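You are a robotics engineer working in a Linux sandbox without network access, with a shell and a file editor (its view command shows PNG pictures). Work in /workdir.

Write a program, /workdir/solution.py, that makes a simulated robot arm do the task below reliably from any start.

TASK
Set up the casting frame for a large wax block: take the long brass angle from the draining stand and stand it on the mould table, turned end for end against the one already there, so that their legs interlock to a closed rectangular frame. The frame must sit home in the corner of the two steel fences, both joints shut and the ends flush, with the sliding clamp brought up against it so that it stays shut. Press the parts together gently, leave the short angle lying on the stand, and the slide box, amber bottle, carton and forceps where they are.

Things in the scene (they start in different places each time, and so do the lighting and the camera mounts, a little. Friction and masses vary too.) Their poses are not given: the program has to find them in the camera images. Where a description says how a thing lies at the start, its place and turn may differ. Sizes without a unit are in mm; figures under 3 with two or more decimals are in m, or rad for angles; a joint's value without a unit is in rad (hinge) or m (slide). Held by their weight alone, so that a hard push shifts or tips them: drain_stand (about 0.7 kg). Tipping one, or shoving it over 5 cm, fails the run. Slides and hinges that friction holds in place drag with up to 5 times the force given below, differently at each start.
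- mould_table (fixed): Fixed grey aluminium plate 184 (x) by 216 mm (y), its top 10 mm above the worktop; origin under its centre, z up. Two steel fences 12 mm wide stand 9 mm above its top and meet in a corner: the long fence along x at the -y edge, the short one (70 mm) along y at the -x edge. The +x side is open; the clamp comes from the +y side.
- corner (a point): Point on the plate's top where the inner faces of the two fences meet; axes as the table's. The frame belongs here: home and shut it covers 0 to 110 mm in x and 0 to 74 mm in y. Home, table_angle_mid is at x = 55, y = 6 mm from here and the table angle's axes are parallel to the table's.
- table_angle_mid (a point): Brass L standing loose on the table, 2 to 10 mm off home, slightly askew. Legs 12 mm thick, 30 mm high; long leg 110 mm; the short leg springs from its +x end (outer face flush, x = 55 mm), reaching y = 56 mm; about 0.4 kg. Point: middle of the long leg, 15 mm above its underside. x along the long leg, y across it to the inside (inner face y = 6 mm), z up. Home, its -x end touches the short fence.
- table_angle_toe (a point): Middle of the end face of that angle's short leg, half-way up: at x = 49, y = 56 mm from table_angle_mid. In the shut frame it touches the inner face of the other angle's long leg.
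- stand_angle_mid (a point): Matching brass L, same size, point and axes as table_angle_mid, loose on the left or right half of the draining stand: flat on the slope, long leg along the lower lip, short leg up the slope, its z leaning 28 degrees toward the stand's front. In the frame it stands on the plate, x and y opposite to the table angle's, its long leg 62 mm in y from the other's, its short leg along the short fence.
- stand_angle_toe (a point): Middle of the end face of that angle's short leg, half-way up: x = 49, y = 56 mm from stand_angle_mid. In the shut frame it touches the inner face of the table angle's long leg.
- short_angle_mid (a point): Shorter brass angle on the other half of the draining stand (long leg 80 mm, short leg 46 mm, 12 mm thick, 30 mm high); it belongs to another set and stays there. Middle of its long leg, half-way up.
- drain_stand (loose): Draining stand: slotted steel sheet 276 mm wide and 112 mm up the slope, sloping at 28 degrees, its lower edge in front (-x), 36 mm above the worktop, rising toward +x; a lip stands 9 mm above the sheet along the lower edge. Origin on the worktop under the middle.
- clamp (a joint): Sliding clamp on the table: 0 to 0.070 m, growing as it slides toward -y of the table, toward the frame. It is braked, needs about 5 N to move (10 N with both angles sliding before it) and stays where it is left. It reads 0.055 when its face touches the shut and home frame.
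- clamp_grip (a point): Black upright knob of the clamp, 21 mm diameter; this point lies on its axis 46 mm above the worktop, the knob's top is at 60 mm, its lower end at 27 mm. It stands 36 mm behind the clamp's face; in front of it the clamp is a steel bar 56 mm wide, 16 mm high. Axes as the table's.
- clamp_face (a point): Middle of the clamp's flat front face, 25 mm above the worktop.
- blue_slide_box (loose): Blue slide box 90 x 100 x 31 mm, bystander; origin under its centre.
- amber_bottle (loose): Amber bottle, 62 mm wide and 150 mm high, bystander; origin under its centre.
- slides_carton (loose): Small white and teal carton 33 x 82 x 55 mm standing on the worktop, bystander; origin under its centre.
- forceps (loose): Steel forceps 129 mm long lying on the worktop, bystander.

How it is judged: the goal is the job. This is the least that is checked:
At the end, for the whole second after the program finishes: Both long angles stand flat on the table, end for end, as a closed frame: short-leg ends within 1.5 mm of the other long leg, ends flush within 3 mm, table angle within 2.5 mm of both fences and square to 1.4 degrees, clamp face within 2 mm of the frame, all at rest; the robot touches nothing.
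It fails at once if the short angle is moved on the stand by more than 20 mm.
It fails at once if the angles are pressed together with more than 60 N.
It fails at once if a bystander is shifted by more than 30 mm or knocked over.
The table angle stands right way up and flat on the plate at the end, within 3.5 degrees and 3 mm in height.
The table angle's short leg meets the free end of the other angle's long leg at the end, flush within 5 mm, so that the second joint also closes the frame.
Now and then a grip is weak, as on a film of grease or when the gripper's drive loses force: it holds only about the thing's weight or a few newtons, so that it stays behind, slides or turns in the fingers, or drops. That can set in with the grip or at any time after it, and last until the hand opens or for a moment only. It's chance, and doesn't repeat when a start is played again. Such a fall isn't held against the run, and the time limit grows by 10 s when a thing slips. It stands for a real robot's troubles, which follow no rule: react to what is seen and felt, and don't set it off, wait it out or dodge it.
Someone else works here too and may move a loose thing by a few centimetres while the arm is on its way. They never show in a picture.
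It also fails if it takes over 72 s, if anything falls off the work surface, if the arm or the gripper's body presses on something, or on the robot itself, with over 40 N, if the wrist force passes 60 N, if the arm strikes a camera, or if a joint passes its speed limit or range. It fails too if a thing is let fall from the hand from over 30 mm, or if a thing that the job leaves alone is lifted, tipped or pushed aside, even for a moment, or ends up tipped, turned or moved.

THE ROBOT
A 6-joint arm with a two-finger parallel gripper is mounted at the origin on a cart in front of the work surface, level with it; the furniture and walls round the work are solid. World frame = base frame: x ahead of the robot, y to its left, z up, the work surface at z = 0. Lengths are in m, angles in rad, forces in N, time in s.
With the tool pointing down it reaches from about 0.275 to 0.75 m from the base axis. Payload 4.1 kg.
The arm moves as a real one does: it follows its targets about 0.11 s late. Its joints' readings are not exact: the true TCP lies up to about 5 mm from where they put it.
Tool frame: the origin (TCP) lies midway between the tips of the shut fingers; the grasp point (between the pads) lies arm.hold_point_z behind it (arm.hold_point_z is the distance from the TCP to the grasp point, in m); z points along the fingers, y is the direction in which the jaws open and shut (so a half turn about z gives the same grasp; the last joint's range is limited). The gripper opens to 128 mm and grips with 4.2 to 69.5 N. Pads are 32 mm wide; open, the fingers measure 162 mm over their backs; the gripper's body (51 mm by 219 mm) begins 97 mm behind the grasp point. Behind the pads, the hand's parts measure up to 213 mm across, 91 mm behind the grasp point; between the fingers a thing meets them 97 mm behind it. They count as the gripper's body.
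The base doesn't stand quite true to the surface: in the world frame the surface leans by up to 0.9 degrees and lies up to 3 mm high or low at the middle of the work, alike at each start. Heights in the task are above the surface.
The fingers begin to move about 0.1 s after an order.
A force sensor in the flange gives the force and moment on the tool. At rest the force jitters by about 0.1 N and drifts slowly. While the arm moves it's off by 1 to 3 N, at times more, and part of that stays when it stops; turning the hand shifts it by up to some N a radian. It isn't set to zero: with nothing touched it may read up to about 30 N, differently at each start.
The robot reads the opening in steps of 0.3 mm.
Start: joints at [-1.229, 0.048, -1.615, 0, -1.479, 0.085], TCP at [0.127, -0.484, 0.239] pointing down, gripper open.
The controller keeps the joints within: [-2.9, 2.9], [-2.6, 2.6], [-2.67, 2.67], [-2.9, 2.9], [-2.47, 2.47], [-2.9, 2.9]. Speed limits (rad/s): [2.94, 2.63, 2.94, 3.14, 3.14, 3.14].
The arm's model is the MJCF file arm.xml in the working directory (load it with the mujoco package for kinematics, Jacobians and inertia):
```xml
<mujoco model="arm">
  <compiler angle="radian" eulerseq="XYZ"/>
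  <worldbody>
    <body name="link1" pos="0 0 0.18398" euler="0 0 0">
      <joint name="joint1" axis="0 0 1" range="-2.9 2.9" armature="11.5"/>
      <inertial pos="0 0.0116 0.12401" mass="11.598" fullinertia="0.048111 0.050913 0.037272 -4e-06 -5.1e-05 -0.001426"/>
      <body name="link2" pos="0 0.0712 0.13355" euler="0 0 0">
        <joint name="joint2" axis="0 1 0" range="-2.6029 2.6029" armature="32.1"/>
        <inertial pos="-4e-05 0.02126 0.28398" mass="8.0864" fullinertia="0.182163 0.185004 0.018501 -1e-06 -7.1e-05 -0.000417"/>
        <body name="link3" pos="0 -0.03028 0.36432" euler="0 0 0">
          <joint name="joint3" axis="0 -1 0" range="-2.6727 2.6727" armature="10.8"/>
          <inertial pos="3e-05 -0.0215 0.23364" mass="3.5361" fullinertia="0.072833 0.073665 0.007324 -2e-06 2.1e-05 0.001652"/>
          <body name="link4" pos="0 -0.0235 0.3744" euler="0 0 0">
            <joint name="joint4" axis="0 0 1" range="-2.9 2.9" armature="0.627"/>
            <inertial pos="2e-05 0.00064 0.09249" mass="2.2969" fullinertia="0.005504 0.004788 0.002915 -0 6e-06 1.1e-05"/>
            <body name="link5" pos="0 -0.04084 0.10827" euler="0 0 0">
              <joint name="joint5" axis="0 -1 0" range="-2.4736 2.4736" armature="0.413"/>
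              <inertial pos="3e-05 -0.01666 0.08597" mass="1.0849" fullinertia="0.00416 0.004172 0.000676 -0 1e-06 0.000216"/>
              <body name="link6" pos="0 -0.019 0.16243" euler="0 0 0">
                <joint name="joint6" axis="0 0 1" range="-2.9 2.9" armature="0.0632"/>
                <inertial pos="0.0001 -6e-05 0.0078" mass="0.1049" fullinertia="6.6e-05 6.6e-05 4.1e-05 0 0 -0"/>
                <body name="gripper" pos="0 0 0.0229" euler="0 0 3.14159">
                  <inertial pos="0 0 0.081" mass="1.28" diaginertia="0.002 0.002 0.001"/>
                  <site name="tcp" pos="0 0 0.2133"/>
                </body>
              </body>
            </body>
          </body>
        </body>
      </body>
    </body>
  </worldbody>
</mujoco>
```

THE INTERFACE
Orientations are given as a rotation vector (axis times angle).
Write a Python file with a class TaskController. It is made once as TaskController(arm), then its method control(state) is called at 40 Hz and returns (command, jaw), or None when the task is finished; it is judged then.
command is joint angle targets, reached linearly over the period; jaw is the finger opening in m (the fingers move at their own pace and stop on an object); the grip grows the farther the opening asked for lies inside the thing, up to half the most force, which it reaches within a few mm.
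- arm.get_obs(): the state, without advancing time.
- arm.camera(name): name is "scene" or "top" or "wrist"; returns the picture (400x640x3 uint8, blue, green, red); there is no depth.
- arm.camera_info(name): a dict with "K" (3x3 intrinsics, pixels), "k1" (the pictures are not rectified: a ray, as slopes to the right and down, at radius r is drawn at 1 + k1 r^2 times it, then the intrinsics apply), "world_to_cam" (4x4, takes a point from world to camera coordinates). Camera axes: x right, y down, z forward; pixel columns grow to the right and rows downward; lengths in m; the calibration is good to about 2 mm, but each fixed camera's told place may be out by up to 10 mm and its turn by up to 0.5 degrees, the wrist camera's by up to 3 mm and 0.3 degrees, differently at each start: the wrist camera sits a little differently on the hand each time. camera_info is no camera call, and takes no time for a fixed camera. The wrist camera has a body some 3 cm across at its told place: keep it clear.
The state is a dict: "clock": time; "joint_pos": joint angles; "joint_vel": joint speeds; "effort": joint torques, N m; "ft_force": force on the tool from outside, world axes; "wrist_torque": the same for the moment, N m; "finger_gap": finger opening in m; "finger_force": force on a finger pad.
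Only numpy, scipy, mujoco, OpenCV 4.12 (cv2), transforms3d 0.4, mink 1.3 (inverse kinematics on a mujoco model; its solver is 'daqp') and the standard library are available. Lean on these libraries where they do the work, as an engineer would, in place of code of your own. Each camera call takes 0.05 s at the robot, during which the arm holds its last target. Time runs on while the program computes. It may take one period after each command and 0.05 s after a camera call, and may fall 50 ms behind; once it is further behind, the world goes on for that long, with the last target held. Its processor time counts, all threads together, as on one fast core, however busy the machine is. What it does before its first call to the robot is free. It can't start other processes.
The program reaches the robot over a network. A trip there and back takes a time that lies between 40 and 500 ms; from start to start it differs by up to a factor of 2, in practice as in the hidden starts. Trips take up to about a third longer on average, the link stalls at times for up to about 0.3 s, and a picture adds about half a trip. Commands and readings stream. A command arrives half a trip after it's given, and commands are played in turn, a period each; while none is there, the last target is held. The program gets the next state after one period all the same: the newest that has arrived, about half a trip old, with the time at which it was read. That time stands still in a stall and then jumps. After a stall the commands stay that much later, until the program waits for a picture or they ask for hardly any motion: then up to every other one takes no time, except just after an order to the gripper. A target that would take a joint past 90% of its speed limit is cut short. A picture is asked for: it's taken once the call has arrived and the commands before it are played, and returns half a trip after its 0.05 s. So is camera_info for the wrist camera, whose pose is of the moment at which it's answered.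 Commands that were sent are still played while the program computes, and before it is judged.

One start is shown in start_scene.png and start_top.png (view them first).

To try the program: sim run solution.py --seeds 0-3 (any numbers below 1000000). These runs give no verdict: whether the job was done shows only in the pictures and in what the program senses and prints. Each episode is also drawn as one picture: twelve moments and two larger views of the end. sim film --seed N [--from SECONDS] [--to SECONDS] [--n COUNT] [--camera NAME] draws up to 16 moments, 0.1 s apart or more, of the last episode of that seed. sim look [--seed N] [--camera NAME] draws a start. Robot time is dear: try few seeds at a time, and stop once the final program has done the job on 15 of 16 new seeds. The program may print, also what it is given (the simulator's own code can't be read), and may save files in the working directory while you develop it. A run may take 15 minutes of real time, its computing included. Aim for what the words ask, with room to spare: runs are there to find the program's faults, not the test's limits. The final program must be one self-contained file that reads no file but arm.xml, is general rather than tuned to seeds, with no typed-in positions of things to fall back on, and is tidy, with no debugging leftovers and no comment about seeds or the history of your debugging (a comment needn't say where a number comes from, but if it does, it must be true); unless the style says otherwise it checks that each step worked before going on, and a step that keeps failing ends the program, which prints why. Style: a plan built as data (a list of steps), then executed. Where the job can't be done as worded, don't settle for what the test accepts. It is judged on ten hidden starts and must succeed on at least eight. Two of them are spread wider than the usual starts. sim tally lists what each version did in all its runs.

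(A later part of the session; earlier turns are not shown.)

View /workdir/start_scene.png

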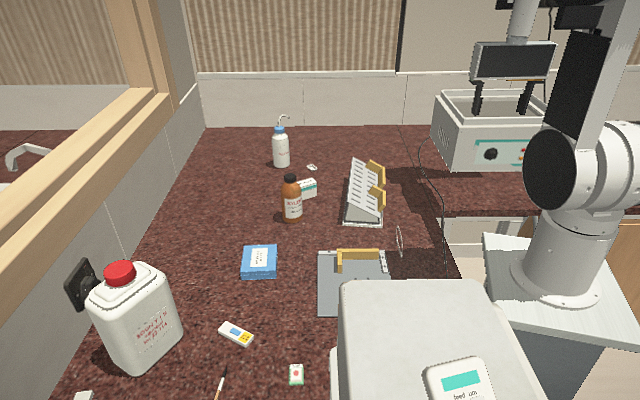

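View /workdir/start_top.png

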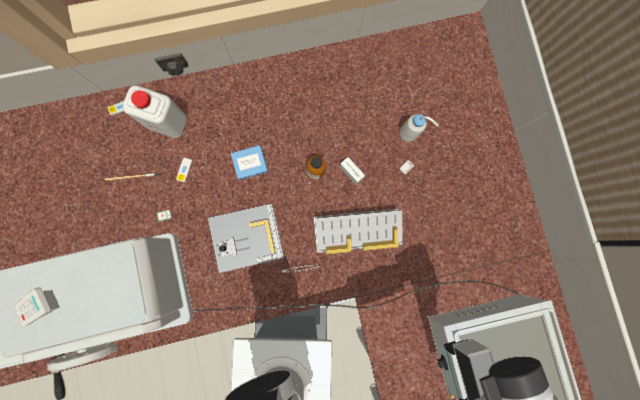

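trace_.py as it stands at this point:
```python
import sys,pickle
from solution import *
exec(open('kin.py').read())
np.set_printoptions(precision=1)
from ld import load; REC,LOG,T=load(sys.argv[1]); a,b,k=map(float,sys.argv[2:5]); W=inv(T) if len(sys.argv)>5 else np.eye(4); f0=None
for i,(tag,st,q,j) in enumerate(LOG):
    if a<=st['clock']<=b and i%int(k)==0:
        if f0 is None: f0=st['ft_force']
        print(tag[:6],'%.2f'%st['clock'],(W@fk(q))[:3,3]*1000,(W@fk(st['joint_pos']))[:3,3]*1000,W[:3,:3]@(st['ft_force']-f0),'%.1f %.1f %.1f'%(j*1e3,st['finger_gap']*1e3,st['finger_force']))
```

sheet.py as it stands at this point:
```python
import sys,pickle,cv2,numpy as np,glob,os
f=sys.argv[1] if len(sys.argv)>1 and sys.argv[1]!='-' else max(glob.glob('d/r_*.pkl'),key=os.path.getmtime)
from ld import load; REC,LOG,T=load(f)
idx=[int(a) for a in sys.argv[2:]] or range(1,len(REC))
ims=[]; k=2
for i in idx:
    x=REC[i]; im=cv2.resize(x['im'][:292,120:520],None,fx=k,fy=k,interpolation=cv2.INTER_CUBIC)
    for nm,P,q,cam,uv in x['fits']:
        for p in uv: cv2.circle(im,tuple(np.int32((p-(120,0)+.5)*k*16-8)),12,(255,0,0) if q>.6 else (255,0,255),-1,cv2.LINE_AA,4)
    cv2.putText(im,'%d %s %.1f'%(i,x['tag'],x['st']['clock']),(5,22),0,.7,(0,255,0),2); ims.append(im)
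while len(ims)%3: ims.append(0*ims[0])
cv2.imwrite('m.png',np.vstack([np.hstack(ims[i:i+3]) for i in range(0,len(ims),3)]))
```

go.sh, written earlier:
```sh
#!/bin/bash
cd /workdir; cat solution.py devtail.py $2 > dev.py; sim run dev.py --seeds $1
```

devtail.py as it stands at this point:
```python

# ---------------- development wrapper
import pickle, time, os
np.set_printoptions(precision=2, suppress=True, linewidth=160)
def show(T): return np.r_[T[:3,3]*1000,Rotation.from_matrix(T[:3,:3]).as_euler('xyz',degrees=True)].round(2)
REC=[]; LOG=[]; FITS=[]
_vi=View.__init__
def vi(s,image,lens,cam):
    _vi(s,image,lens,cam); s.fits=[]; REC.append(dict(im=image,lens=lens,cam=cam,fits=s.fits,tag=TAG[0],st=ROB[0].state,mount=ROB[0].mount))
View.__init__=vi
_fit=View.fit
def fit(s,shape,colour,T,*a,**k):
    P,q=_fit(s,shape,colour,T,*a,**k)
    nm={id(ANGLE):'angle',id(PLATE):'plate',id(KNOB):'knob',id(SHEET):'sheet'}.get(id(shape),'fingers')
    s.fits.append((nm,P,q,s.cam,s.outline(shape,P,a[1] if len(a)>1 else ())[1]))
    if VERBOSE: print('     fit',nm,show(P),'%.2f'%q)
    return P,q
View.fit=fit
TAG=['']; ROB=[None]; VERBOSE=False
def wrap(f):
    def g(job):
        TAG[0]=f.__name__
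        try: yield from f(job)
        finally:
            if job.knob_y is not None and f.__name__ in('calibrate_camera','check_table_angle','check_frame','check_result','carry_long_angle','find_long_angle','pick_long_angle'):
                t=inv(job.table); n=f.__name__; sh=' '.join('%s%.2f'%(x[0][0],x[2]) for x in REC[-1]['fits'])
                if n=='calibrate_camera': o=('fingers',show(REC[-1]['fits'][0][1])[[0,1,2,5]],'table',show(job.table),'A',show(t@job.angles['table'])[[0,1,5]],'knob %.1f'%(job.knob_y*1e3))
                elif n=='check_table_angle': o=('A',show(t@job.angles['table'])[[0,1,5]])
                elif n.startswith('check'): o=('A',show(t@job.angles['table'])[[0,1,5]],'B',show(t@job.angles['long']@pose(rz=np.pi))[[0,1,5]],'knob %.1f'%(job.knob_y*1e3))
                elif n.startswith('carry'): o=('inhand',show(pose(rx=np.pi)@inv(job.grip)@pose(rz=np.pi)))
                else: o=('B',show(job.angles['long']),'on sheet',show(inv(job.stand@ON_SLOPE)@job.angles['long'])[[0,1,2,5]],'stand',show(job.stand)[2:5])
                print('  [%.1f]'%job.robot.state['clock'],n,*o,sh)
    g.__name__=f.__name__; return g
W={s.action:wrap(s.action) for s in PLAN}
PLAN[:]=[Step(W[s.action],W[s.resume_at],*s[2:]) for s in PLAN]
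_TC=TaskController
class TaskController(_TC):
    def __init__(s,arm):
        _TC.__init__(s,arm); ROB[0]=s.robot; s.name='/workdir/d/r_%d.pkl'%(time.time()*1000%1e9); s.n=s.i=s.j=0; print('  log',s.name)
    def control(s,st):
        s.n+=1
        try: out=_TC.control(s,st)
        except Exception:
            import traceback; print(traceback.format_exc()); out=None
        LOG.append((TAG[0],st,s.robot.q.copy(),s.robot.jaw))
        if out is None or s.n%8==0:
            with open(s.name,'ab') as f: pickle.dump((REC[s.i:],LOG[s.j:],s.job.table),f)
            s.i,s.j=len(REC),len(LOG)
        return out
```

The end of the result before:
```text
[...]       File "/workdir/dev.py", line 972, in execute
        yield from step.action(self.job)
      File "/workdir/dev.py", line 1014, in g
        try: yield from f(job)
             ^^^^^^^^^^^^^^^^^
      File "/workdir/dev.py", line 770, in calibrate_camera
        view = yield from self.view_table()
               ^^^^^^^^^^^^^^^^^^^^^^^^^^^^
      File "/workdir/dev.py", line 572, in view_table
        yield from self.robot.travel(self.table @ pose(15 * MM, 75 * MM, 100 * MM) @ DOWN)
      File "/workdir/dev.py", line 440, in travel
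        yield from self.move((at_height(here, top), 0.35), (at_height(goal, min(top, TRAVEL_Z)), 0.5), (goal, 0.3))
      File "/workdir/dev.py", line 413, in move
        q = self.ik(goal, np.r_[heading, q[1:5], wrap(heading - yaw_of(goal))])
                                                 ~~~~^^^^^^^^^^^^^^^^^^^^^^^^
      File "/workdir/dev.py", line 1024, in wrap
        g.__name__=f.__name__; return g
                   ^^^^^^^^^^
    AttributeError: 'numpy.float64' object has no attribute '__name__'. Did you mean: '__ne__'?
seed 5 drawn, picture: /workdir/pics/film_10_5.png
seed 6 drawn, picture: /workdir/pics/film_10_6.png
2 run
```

```bash
cd /workdir; sed -i 's/def wrap(f)/def dwrap(f)/; s/s.action:wrap(/s.action:dwrap(/' devtail.py; ./go.sh 5-6
```

```text
seed 5: ran (54.08 s, 0.86 s of it while the program computed)
  peaks (forces smoothed over 0.04 s; joint_speed as a share of its limit): {'wrist_N': 44.19, 'joint_speed': 0.56}
  printed:
      log /workdir/d/r_225148782.pkl
      [3.6] calibrate_camera fingers [ 2.92 -0.13 -0.14  0.04] table [434.74  93.83   8.17  -0.44  -0.01  -8.08] A [58.94  9.3  -1.8 ] knob 165.3 f0.67 p1.00 k1.00 a1.00
      touch error 2.97
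      [14.2] check_table_angle A [55.53  6.12  0.23] p1.00 k1.00 a0.99
      [17.4] find_long_angle B [ 426.44 -260.51   55.8    28.01    0.02 -100.43] on sheet [65.89  5.7  14.88 -0.26] stand [ 3.88  0.09 -0.09] s1.00 a0.88 a0.48
      [20.9] pick_long_angle B [ 426.78 -260.64   55.56   27.91    0.02 -100.27] on sheet [65.95  5.91 14.5  -0.11] stand [ 3.88  0.09 -0.09] a0.97
      [25.8] carry_long_angle inhand [13.9   0.27  1.11  0.09  0.05  0.05] p0.97 a0.91 a1.00
      place error -0.27
    29.2 s, place_long_angle: the hand met something on its way.
      [31.9] find_long_angle B [505.47 155.78  25.94  -0.46  -1.58 171.88] on sheet [-357.86   -4.46  -12.78  -87.61] stand [ 3.88  0.09 -0.09] a0.99 a0.98 a0.98 a0.67 a0.67 a0.76 a0.64 a0.64 a0.46 a1.00
      [35.8] pick_long_angle B [505.03 156.99  24.06  -0.22  -0.79 172.  ] on sheet [-358.98   -5.91  -14.13  -87.48] stand [ 3.88  0.09 -0.09] a1.00
      [38.0] carry_long_angle inhand [13.82  0.35  1.11  0.    0.05  0.07] p0.96 a0.92 a1.00
      place error -1.03
      [44.8] check_frame A [55.51  5.79  0.17] B [54.9  68.25  0.15] knob 165.3 p1.00 k1.00 a0.99 a1.00
      clamp [-3.6  -0.59] 12.3 18.8
      [52.7] check_result A [55.61  5.91 -0.07] B [54.86 68.19  0.12] knob 110.7 p1.00 k1.00 a0.99 a1.00
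    52.7 s: the frame is home, shut and clamped.
seed 6: ran (42.14 s, 0.56 s of it while the program computed)
  peaks (forces smoothed over 0.04 s; joint_speed as a share of its limit): {'wrist_N': 27.74, 'joint_speed': 0.56}
  printed:
      log /workdir/d/r_225148874.pkl
      [3.3] calibrate_camera fingers [ 0.7   0.11 -2.08  0.  ] table [504.02 -37.23  10.12  -0.24   0.17  -4.77] A [65.27 10.3  -0.54] knob 157.9 f0.65 p1.00 k1.00 a1.00
      touch error 1.78
      [13.8] check_table_angle A [55.23  6.01  0.1 ] p1.00 k1.00 a1.00
      [17.0] find_long_angle B [ 468.31 -360.74   56.22   28.07    0.15 -105.2 ] on sheet [63.52  5.61 14.88 -0.22] stand [4.51 0.14 0.05] s0.86 a0.87 a0.77
      [20.7] pick_long_angle B [ 468.85 -360.53   55.9    27.97    0.16 -105.16] on sheet [63.18  5.87 14.38 -0.18] stand [4.51 0.14 0.05] a0.98
      [25.4] carry_long_angle inhand [13.71  0.49  1.15  0.1   0.05  0.03] p1.00 a0.89 a1.00
      place error -0.28
      [32.2] check_frame A [55.44  5.93  0.19] B [55.5  68.48 -0.  ] knob 157.9 p1.00 k1.00 a1.00 a0.86
      clamp [-3.72 -0.95] 11.9 15.9
      clamp [-4.92 -1.07] 11.9 20.7
      [40.8] check_result A [55.38  5.86  0.04] B [55.51 68.17 -0.04] knob 110.7 p1.00 k1.00 a1.00 a0.94
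    40.8 s: the frame is home, shut and clamped.
seed 5 drawn, picture: /workdir/pics/film_12_5.png
seed 6 drawn, picture: /workdir/pics/film_12_6.png
2 run
```

```bash
cd /workdir; python trace_.py d/r_225148782.pkl 25.8 29.6 3 t;  python trace_.py d/r_225148782.pkl 5 13 4 t; python sheet.py d/r_225148782.pkl 4 5 6 7 8 9
```

View /workdir/m.png

```text
place_ 25.86 [45.1 72.6 60. ] [45.4 72.6 60.3] [0. 0. 0.] 6.0 11.8 34.7
place_ 25.93 [45.1 72.6 59.7] [45.3 72.6 60.3] [-0.2  0.2 -0.5] 6.0 11.8 34.7
place_ 26.00 [45.1 72.5 59.1] [45.2 72.6 60.2] [ 0.   0.2 -0.6] 6.0 11.8 34.7
place_ 26.07 [45.1 72.5 57.9] [45.1 72.6 60.2] [-0.1  0.4 -0.2] 6.0 11.8 34.7
place_ 26.14 [45.1 72.4 56. ] [45.  72.6 60.1] [ 0.1  0.1 -0. ] 6.0 11.8 34.7
place_ 26.23 [45.2 72.4 53.3] [45.2 72.7 59.4] [ 0.6  0.6 -0.4] 6.0 11.8 34.7
place_ 26.31 [45.2 72.3 49.8] [45.5 72.7 57.8] [ 0.1  0.3 -0.3] 6.0 11.8 34.7
place_ 26.38 [45.2 72.2 45.9] [45.5 72.6 55.2] [ 0.9  0.7 -0.1] 6.0 11.8 34.7
place_ 26.46 [45.2 72.1 41.8] [45.3 72.5 51.7] [ 1.   1.1 -1.3] 6.0 11.8 34.7
place_ 26.53 [45.2 72.1 37.8] [45.1 72.3 47.6] [ 0.7  0.7 -0.7] 6.0 11.8 34.7
place_ 26.61 [45.2 72.  34.4] [44.9 72.1 43.2] [ 0.5  1.4 -0.4] 6.0 11.8 34.7
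place_ 26.68 [45.2 72.  31.7] [44.8 71.9 39. ] [-0.   0.6  0.1] 6.0 11.8 34.7
place_ 26.76 [45.2 72.  29.8] [44.7 71.8 35.2] [ 0.4  0.4 -0.8] 6.0 11.8 34.7
place_ 26.83 [45.2 72.  28.6] [44.7 71.7 32.2] [-0.1  0.1 -0.7] 6.0 11.8 34.7
place_ 26.91 [45.2 72.  27.9] [44.7 71.7 30. ] [ 0.4  1.  -0.5] 6.0 11.8 34.7
place_ 26.98 [45.2 72.  27.7] [44.9 71.8 28.8] [ 0.6  0.  -0.8] 6.0 11.8 34.7
place_ 27.06 [45.2 72.  27.7] [45.1 72.  28.2] [ 1.   0.1 -0.9] 6.0 11.8 34.7
place_ 27.13 [45.2 72.  27.5] [45.3 72.1 28. ] [ 1.3  0.2 -0.3] 6.0 11.8 34.7
place_ 27.21 [45.2 72.  27. ] [45.4 72.1 28. ] [ 0.8  0.7 -0.4] 6.0 11.8 34.7
place_ 27.28 [45.2 72.  26.3] [45.5 72.2 28. ] [ 0.4  0.3 -0.3] 6.0 11.8 34.7
place_ 27.36 [45.2 72.  25.5] [45.5 72.2 27.8] [ 0.5  1.  -0.4] 6.0 11.8 34.7
place_ 27.43 [45.2 72.  24.7] [45.5 72.2 27.3] [ 0.6  0.6 -0.4] 6.0 11.8 34.7
place_ 27.45 [45.2 72.  23.9] [45.5 72.2 27. ] [ 0.7  0.5 -0.3] 6.0 11.8 34.7
place_ 27.45 [45.2 72.  23. ] [45.5 72.2 27. ] [ 0.7  0.5 -0.3] 6.0 11.8 34.7
place_ 27.64 [45.2 72.  22.2] [44.9 71.9 24.7] [-0.1  0.4 -0.3] 6.0 11.8 34.7
place_ 27.72 [45.2 72.  21.4] [44.9 71.9 24.5] [-0.1  0.1 -0.5] 6.0 11.8 34.7
place_ 27.81 [45.2 72.  20.6] [45.2 72.1 24.5] [ 0.3  0.1 -0.7] 6.0 11.8 34.7
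place_ 27.88 [45.2 72.1 19.7] [45.5 72.3 24. ] [ 0.   0.1 -0.8] 6.0 11.8 34.7
place_ 27.96 [45.2 72.1 18.9] [45.4 72.2 23.2] [0.7 0.7 0.1] 6.0 11.8 34.7
place_ 28.03 [45.2 72.1 18.1] [45.2 72.1 22.1] [-0.1  0.3  0.9] 6.0 11.8 34.7
place_ 28.11 [45.2 72.1 17.3] [45.1 72.  21.1] [ 0.5  0.  -0.4] 6.0 11.8 34.7
place_ 28.18 [45.2 72.1 16.4] [45.1 72.  20.2] [-0.1  0.5 -0.8] 6.0 11.8 34.7
place_ 28.26 [45.2 72.1 15.6] [45.1 72.  19.4] [ 0.4  0.7 -0.9] 6.0 11.8 34.7
place_ 28.32 [45.2 72.1 14.8] [45.2 72.1 18.8] [ 0.7  0.5 -0.6] 6.0 11.8 34.7
place_ 28.41 [45.2 72.1 14. ] [45.2 72.1 17.9] [0.6 0.3 0.1] 6.0 11.8 34.7
place_ 28.48 [45.2 72.1 13.1] [45.2 72.1 17.1] [-0.   0.3 -0.1] 6.0 11.8 34.7
place_ 28.55 [45.2 72.1 12.3] [45.2 72.1 16.4] [0.1 0.4 0.1] 6.0 11.8 34.7
place_ 28.63 [45.2 72.1 11.5] [45.2 72.1 15.4] [-0.3  0.8 -0.1] 6.0 11.8 34.7
place_ 28.71 [45.2 72.1 10.7] [45.2 72.1 14.6] [-1.2  0.1  4.5] 6.0 11.8 34.7
place_ 28.78 [45.2 72.1 11.5] [45.4 72.1 14.3] [-5.3  0.2 24.3] 6.0 11.8 34.8
place_ 28.86 [45.2 72.1 13.7] [45.7 72.1 14.3] [-5.8 -1.4 26.5] 6.0 11.8 34.8
place_ 28.93 [45.2 72.1 15.3] [46.  72.2 14.2] [-9.2 -1.5 40.1] 6.0 11.8 34.8
place_ 29.00 [45.2 72.1 15.4] [46.3 72.3 14.2] [-10.5  -2.4  45.7] 6.0 11.8 34.8
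place_ 29.08 [45.8 72.2 14.7] [46.5 72.3 14.2] [-8.3 -2.8 38.9] 6.0 11.8 34.8
place_ 29.16 [46.3 72.3 14.2] [46.6 72.4 14.3] [-2.3 -1.5 13.5] 26.0 11.8 34.8
place_ 29.23 [46.3 72.3 14.2] [46.5 72.3 14.6] [0.5 1.2 0.3] 26.0 11.8 34.7
place_ 29.31 [46.3 72.3 14.2] [45.8 71.9 14.8] [-0.3  0.5  0. ] 26.0 11.8 34.7
place_ 29.38 [46.3 72.3 14.2] [45.7 71.9 14.7] [-0.4 -0.   0.7] 26.0 11.8 34.7
place_ 29.46 [46.3 72.3 14.4] [45.9 72.  14.4] [-0.1  0.9  3.3] 26.0 12.5 0.0
place_ 29.53 [46.3 72.3 15.8] [46.  72.  14.2] [0.3 0.3 3. ] 26.0 21.8 0.0
place_ 29.60 [46.3 72.3 19.3] [46.  72.  14.1] [0.1 0.1 3.5] 26.0 25.1 0.0
calibr 5.05 [45.  67.9  5.8] [44.5 67.7 12.1] [0. 0. 0.] 10.0 10.0 0.0
calibr 5.15 [45.  67.9  5.3] [44.9 68.   8.4] [ 1.1 -0.5  1.3] 10.0 10.0 0.0
calibr 5.25 [45.  67.9  5.3] [45.1 68.1  6.5] [ 0.5 -1.1  1.2] 10.0 10.0 0.0
calibr 5.35 [45.  67.9  4.8] [45.2 68.2  5.8] [ 0.9 -1.2  0.6] 10.0 10.0 0.0
calibr 5.44 [45.  67.9  3.9] [45.4 68.2  5.8] [ 0.7 -1.2  0.3] 10.0 10.0 0.0
calibr 5.54 [45.  67.9  2.8] [45.6 68.3  5.5] [ 1.2 -1.6  0.5] 10.0 10.0 0.0
calibr 5.65 [45.  67.9  1.7] [45.5 68.2  4.4] [ 0.3 -1.8 -0.1] 10.0 10.0 0.0
calibr 5.74 [45.  67.9  0.6] [45.2 68.   3. ] [ 0.9 -1.1  0.7] 10.0 10.0 0.0
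calibr 5.85 [45.  67.9 -0.5] [45.  67.9  1.5] [ 1.  -2.   1.6] 10.0 10.0 0.0
calibr 5.95 [45.  68.  -1.6] [45.  67.9  0.4] [ 0.3 -1.1  0.8] 10.0 10.0 0.0
calibr 6.05 [45.  67.9 -0.1] [45.  67.9  0.3] [-8.  -1.  28.5] 10.0 10.0 14.0
calibr 6.15 [45.  67.9  1.3] [45.  67.9  0.2] [-9.5 -1.5 34.5] 10.0 10.0 16.8
calibr 6.25 [45.  67.9  3. ] [45.  67.9  0.3] [-1.9 -0.6  2.5] 10.0 10.0 1.0
calibr 6.35 [45.  67.9 10.5] [45.2 68.   0.7] [ 1.2 -1.1  0.5] 10.0 10.0 0.0
calibr 6.45 [45.1 68.  23.8] [43.8 67.2  2. ] [ 0.7 -0.9 -0.9] 10.0 10.0 0.0
calibr 6.55 [45.1 68.  38.5] [42.6 66.3  8.8] [-0.  -2.  -1.5] 10.0 10.0 0.0
calibr 6.65 [45.1 68.  49.9] [43.7 66.8 23.2] [ 2.1 -0.6  1. ] 10.0 10.0 0.0
calibr 6.75 [45.1 68.  54.8] [46.3 68.2 40.9] [ 1.4 -3.   1.3] 10.0 10.0 0.0
seat_t 6.85 [45.1 68.  55.3] [48.2 69.3 54.3] [ 1.4 -0.3 -0.1] 34.0 10.0 0.0
seat_t 6.95 [45.  66.4 55.3] [48.1 69.1 58.5] [ 1.1 -0.2  0.5] 34.0 10.0 0.0
seat_t 7.05 [44.6 61.3 55.2] [46.3 68.1 56.6] [ 0.6 -1.2  0.5] 34.0 12.5 0.0
seat_t 7.15 [44.1 53.1 55.1] [44.4 66.  54.1] [-0.4 -0.9  0.5] 34.0 28.4 0.0
seat_t 7.25 [43.3 42.7 55. ] [43.  60.4 52.9] [ 0.5 -1.6  1.3] 34.0 33.3 0.0
seat_t 7.35 [42.6 31.7 54.8] [42.8 52.  53.4] [ 0.5 -0.5  0.6] 34.0 33.8 0.0
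seat_t 7.45 [41.9 21.9 54.6] [42.6 41.5 54.5] [ 0.2 -2.1  0.5] 34.0 34.0 0.0
seat_t 7.54 [41.4 14.6 54.4] [42.2 31.4 55.1] [-0.5 -1.9  1.1] 34.0 34.0 0.0
seat_t 7.65 [41.1 10.6 54.3] [41.6 20.8 55.1] [ 0.7 -1.5  0.3] 34.0 34.0 0.0
seat_t 7.75 [41.   9.9 54.3] [41.2 13.7 54.8] [ 0.3 -1.   0.2] 34.0 34.0 0.0
seat_t 7.85 [41.   9.9 54.3] [41.  10.2 54.5] [ 0.6 -2.1 -0.5] 34.0 34.0 0.0
seat_t 7.93 [41.   9.9 54.3] [41.   9.7 54.4] [ 0.5 -0.9  0.1] 34.0 34.0 0.0
seat_t 8.29 [41.   9.9 54.2] [40.9  9.9 54.2] [ 0.2 -0.7  0.3] 34.0 34.0 0.0
seat_t 8.39 [41.   9.9 53.7] [40.9  9.9 54.2] [ 0.3 -0.7  0.5] 34.0 34.0 0.0
seat_t 8.49 [41.  10.  52.1] [41.   9.9 54.1] [ 0.4 -0.7  0.2] 34.0 34.0 0.0
seat_t 8.59 [40.9 10.2 49.3] [41.4 10.1 53.8] [ 0.4 -0.2  0.7] 34.0 34.0 0.0
seat_t 8.68 [40.8 10.3 44.9] [41.9 10.4 52.6] [ 1.1 -1.2  0.4] 34.0 34.0 0.0
seat_t 8.79 [40.7 10.5 39.3] [41.7 10.4 49.4] [ 0.9 -1.2  1.3] 34.0 34.0 0.0
seat_t 8.89 [40.7 10.6 33. ] [41.2 10.7 44.7] [ 0.8 -1.3  1.3] 34.0 34.0 0.0
seat_t 8.99 [40.6 10.7 26.9] [40.7 10.8 38.7] [ 0.  -1.6  1.2] 34.0 34.0 0.0
seat_t 9.09 [40.6 10.8 21.8] [40.4 10.7 32.2] [-0.1 -1.   1.4] 34.0 34.0 0.0
seat_t 9.19 [40.6 10.8 18.1] [40.1 10.6 25.9] [ 0.9 -1.3  0.9] 34.0 34.0 0.0
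seat_t 9.28 [40.6 10.8 15.8] [40.  10.5 21.1] [-0.1 -1.4  0.9] 34.0 34.0 0.0
seat_t 9.28 [40.6 10.8 14.6] [40.  10.5 21.1] [-0.1 -1.4  0.9] 34.0 34.0 0.0
seat_t 9.49 [40.5 10.8 14.1] [40.  10.5 16.2] [ 0.4 -1.4  0.8] 34.0 34.0 0.0
seat_t 9.58 [40.5 10.8 13.9] [40.7 10.8 16.2] [-0.2 -1.3  1. ] 34.0 34.0 0.0
seat_t 9.69 [40.5 10.8 13.9] [41.2 11.1 15.7] [ 0.9 -1.   1.1] 6.0 34.0 0.0
seat_t 9.79 [40.5 10.8 13.9] [40.8 10.9 14.6] [ 1.2 -1.1  0.7] 6.0 34.0 0.0
seat_t 9.89 [40.5 10.8 13.9] [40.5 10.8 13.9] [ 0.1 -0.8  1. ] 6.0 33.8 0.0
seat_t 9.99 [40.5 10.8 13.9] [40.5 10.7 13.8] [ 0.8 -1.2  0.7] 6.0 19.2 0.0
seat_t 10.21 [40.5 10.8 14. ] [40.5 10.8 13.8] [ 0.5 -0.8  0.8] 6.0 11.8 34.7
seat_t 10.31 [40.5 10.7 14.4] [40.5 10.8 13.8] [ 0.5 -0.8  0.9] 6.0 11.8 34.7
seat_t 10.40 [40.3 10.4 14.9] [40.5 10.8 13.8] [ 0.5 -0.7  0.7] 6.0 11.8 34.7
seat_t 10.51 [40.   9.8 15.2] [40.5 10.7 13.9] [ 0.7 -1.  -2.5] 6.0 11.8 34.7
seat_t 10.60 [39.5  9.1 15.4] [40.1 10.5 14.2] [ 0.5 -1.1 -3.7] 6.0 11.8 34.7
seat_t 10.71 [38.8  8.2 15.4] [39.7 10.1 14.7] [ 0.6 -1.  -3.1] 6.0 11.8 34.7
seat_t 10.81 [38.   7.4 15.4] [39.2  9.3 15.2] [ 0.9 -0.6 -3.3] 6.0 11.8 34.7
seat_t 10.91 [37.1  6.5 15.4] [38.5  8.3 15.4] [-0.1 -1.5 -3.1] 6.0 11.8 34.7
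seat_t 11.01 [36.3  5.7 15.4] [37.5  7.3 15.4] [ 0.7 -1.2 -3.6] 6.0 11.8 34.7
seat_t 11.09 [35.5  4.9 15.4] [37.1  6.6 15.4] [ 2.8 -0.6 -3.8] 6.0 11.8 34.7
seat_t 11.21 [34.9  4.4 15.4] [37.1  6.1 15.7] [ 3.9  6.1 -6. ] 6.0 11.8 34.8
seat_t 11.31 [34.6  4.  15.4] [37.   6.1 15.9] [ 5.9  8.2 -6.7] 6.0 11.8 34.8
seat_t 11.39 [34.5  4.  15.4] [37.   6.1 16.1] [ 6.8  9.7 -7.2] 6.0 11.8 34.8
seat_t 11.51 [34.5  3.9 15.4] [37.   6.1 16.3] [ 7.1 10.5 -7.6] 6.0 11.8 34.8
seat_t 11.61 [34.5  3.9 15.4] [37.   6.1 16.3] [ 7.5 10.8 -7.2] 6.0 11.8 34.8
seat_t 11.71 [34.5  3.9 15.4] [37.   6.1 16.3] [ 7.2 10.7 -7.4] 26.0 11.8 34.8
seat_t 11.77 [34.5  3.9 15.4] [37.   6.1 16.3] [ 7.2 11.  -7.3] 26.0 11.8 34.8
seat_t 11.91 [34.5  3.9 15.4] [35.7  4.9 16.2] [ 1.1 -2.   0.6] 26.0 17.7 0.0
seat_t 12.01 [34.5  3.9 16. ] [34.8  4.  15.8] [ 1.  -0.6  0.5] 26.0 25.1 0.0
seat_t 12.11 [34.5  4.  19.1] [34.6  3.9 15.7] [ 1.2 -0.8  0.4] 26.0 25.9 0.0
seat_t 12.21 [34.6  4.  26.6] [34.3  3.7 15.7] [ 1.5 -0.7  0.6] 26.0 26.1 0.0
seat_t 12.30 [34.6  4.  38.3] [33.1  3.1 17.2] [-0.5 -0.8 -0.4] 26.0 26.1 0.0
seat_t 12.41 [34.6  4.  50.8] [32.7  2.8 24.1] [ 1.  -1.1  0.2] 26.0 26.1 0.0
seat_t 12.51 [34.6  4.  59.8] [33.7  3.2 36.4] [ 0.1 -1.7 -0.1] 26.0 26.1 0.0
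seat_t 12.61 [34.7  4.  64.3] [35.7  4.  50.9] [-0.3 -0.7  0.6] 26.0 26.1 0.0
seat_t 12.71 [34.7  4.  65.4] [37.2  4.6 62.1] [-0.2 -0.9  0.4] 26.0 26.1 0.0
check_ 12.81 [34.7  4.  66.1] [37.   4.6 66.6] [ 0.3 -1.   1.6] 128.0 26.1 0.0
check_ 12.90 [34.4  5.  68.8] [35.7  4.1 66.5] [ 0.3 -1.  -0.1] 128.0 26.1 0.0
check_ 13.00 [33.2  9.6 73.4] [34.3  3.6 65.8] [ 0.4 -1.6 -0.2] 128.0 36.1 0.0
```

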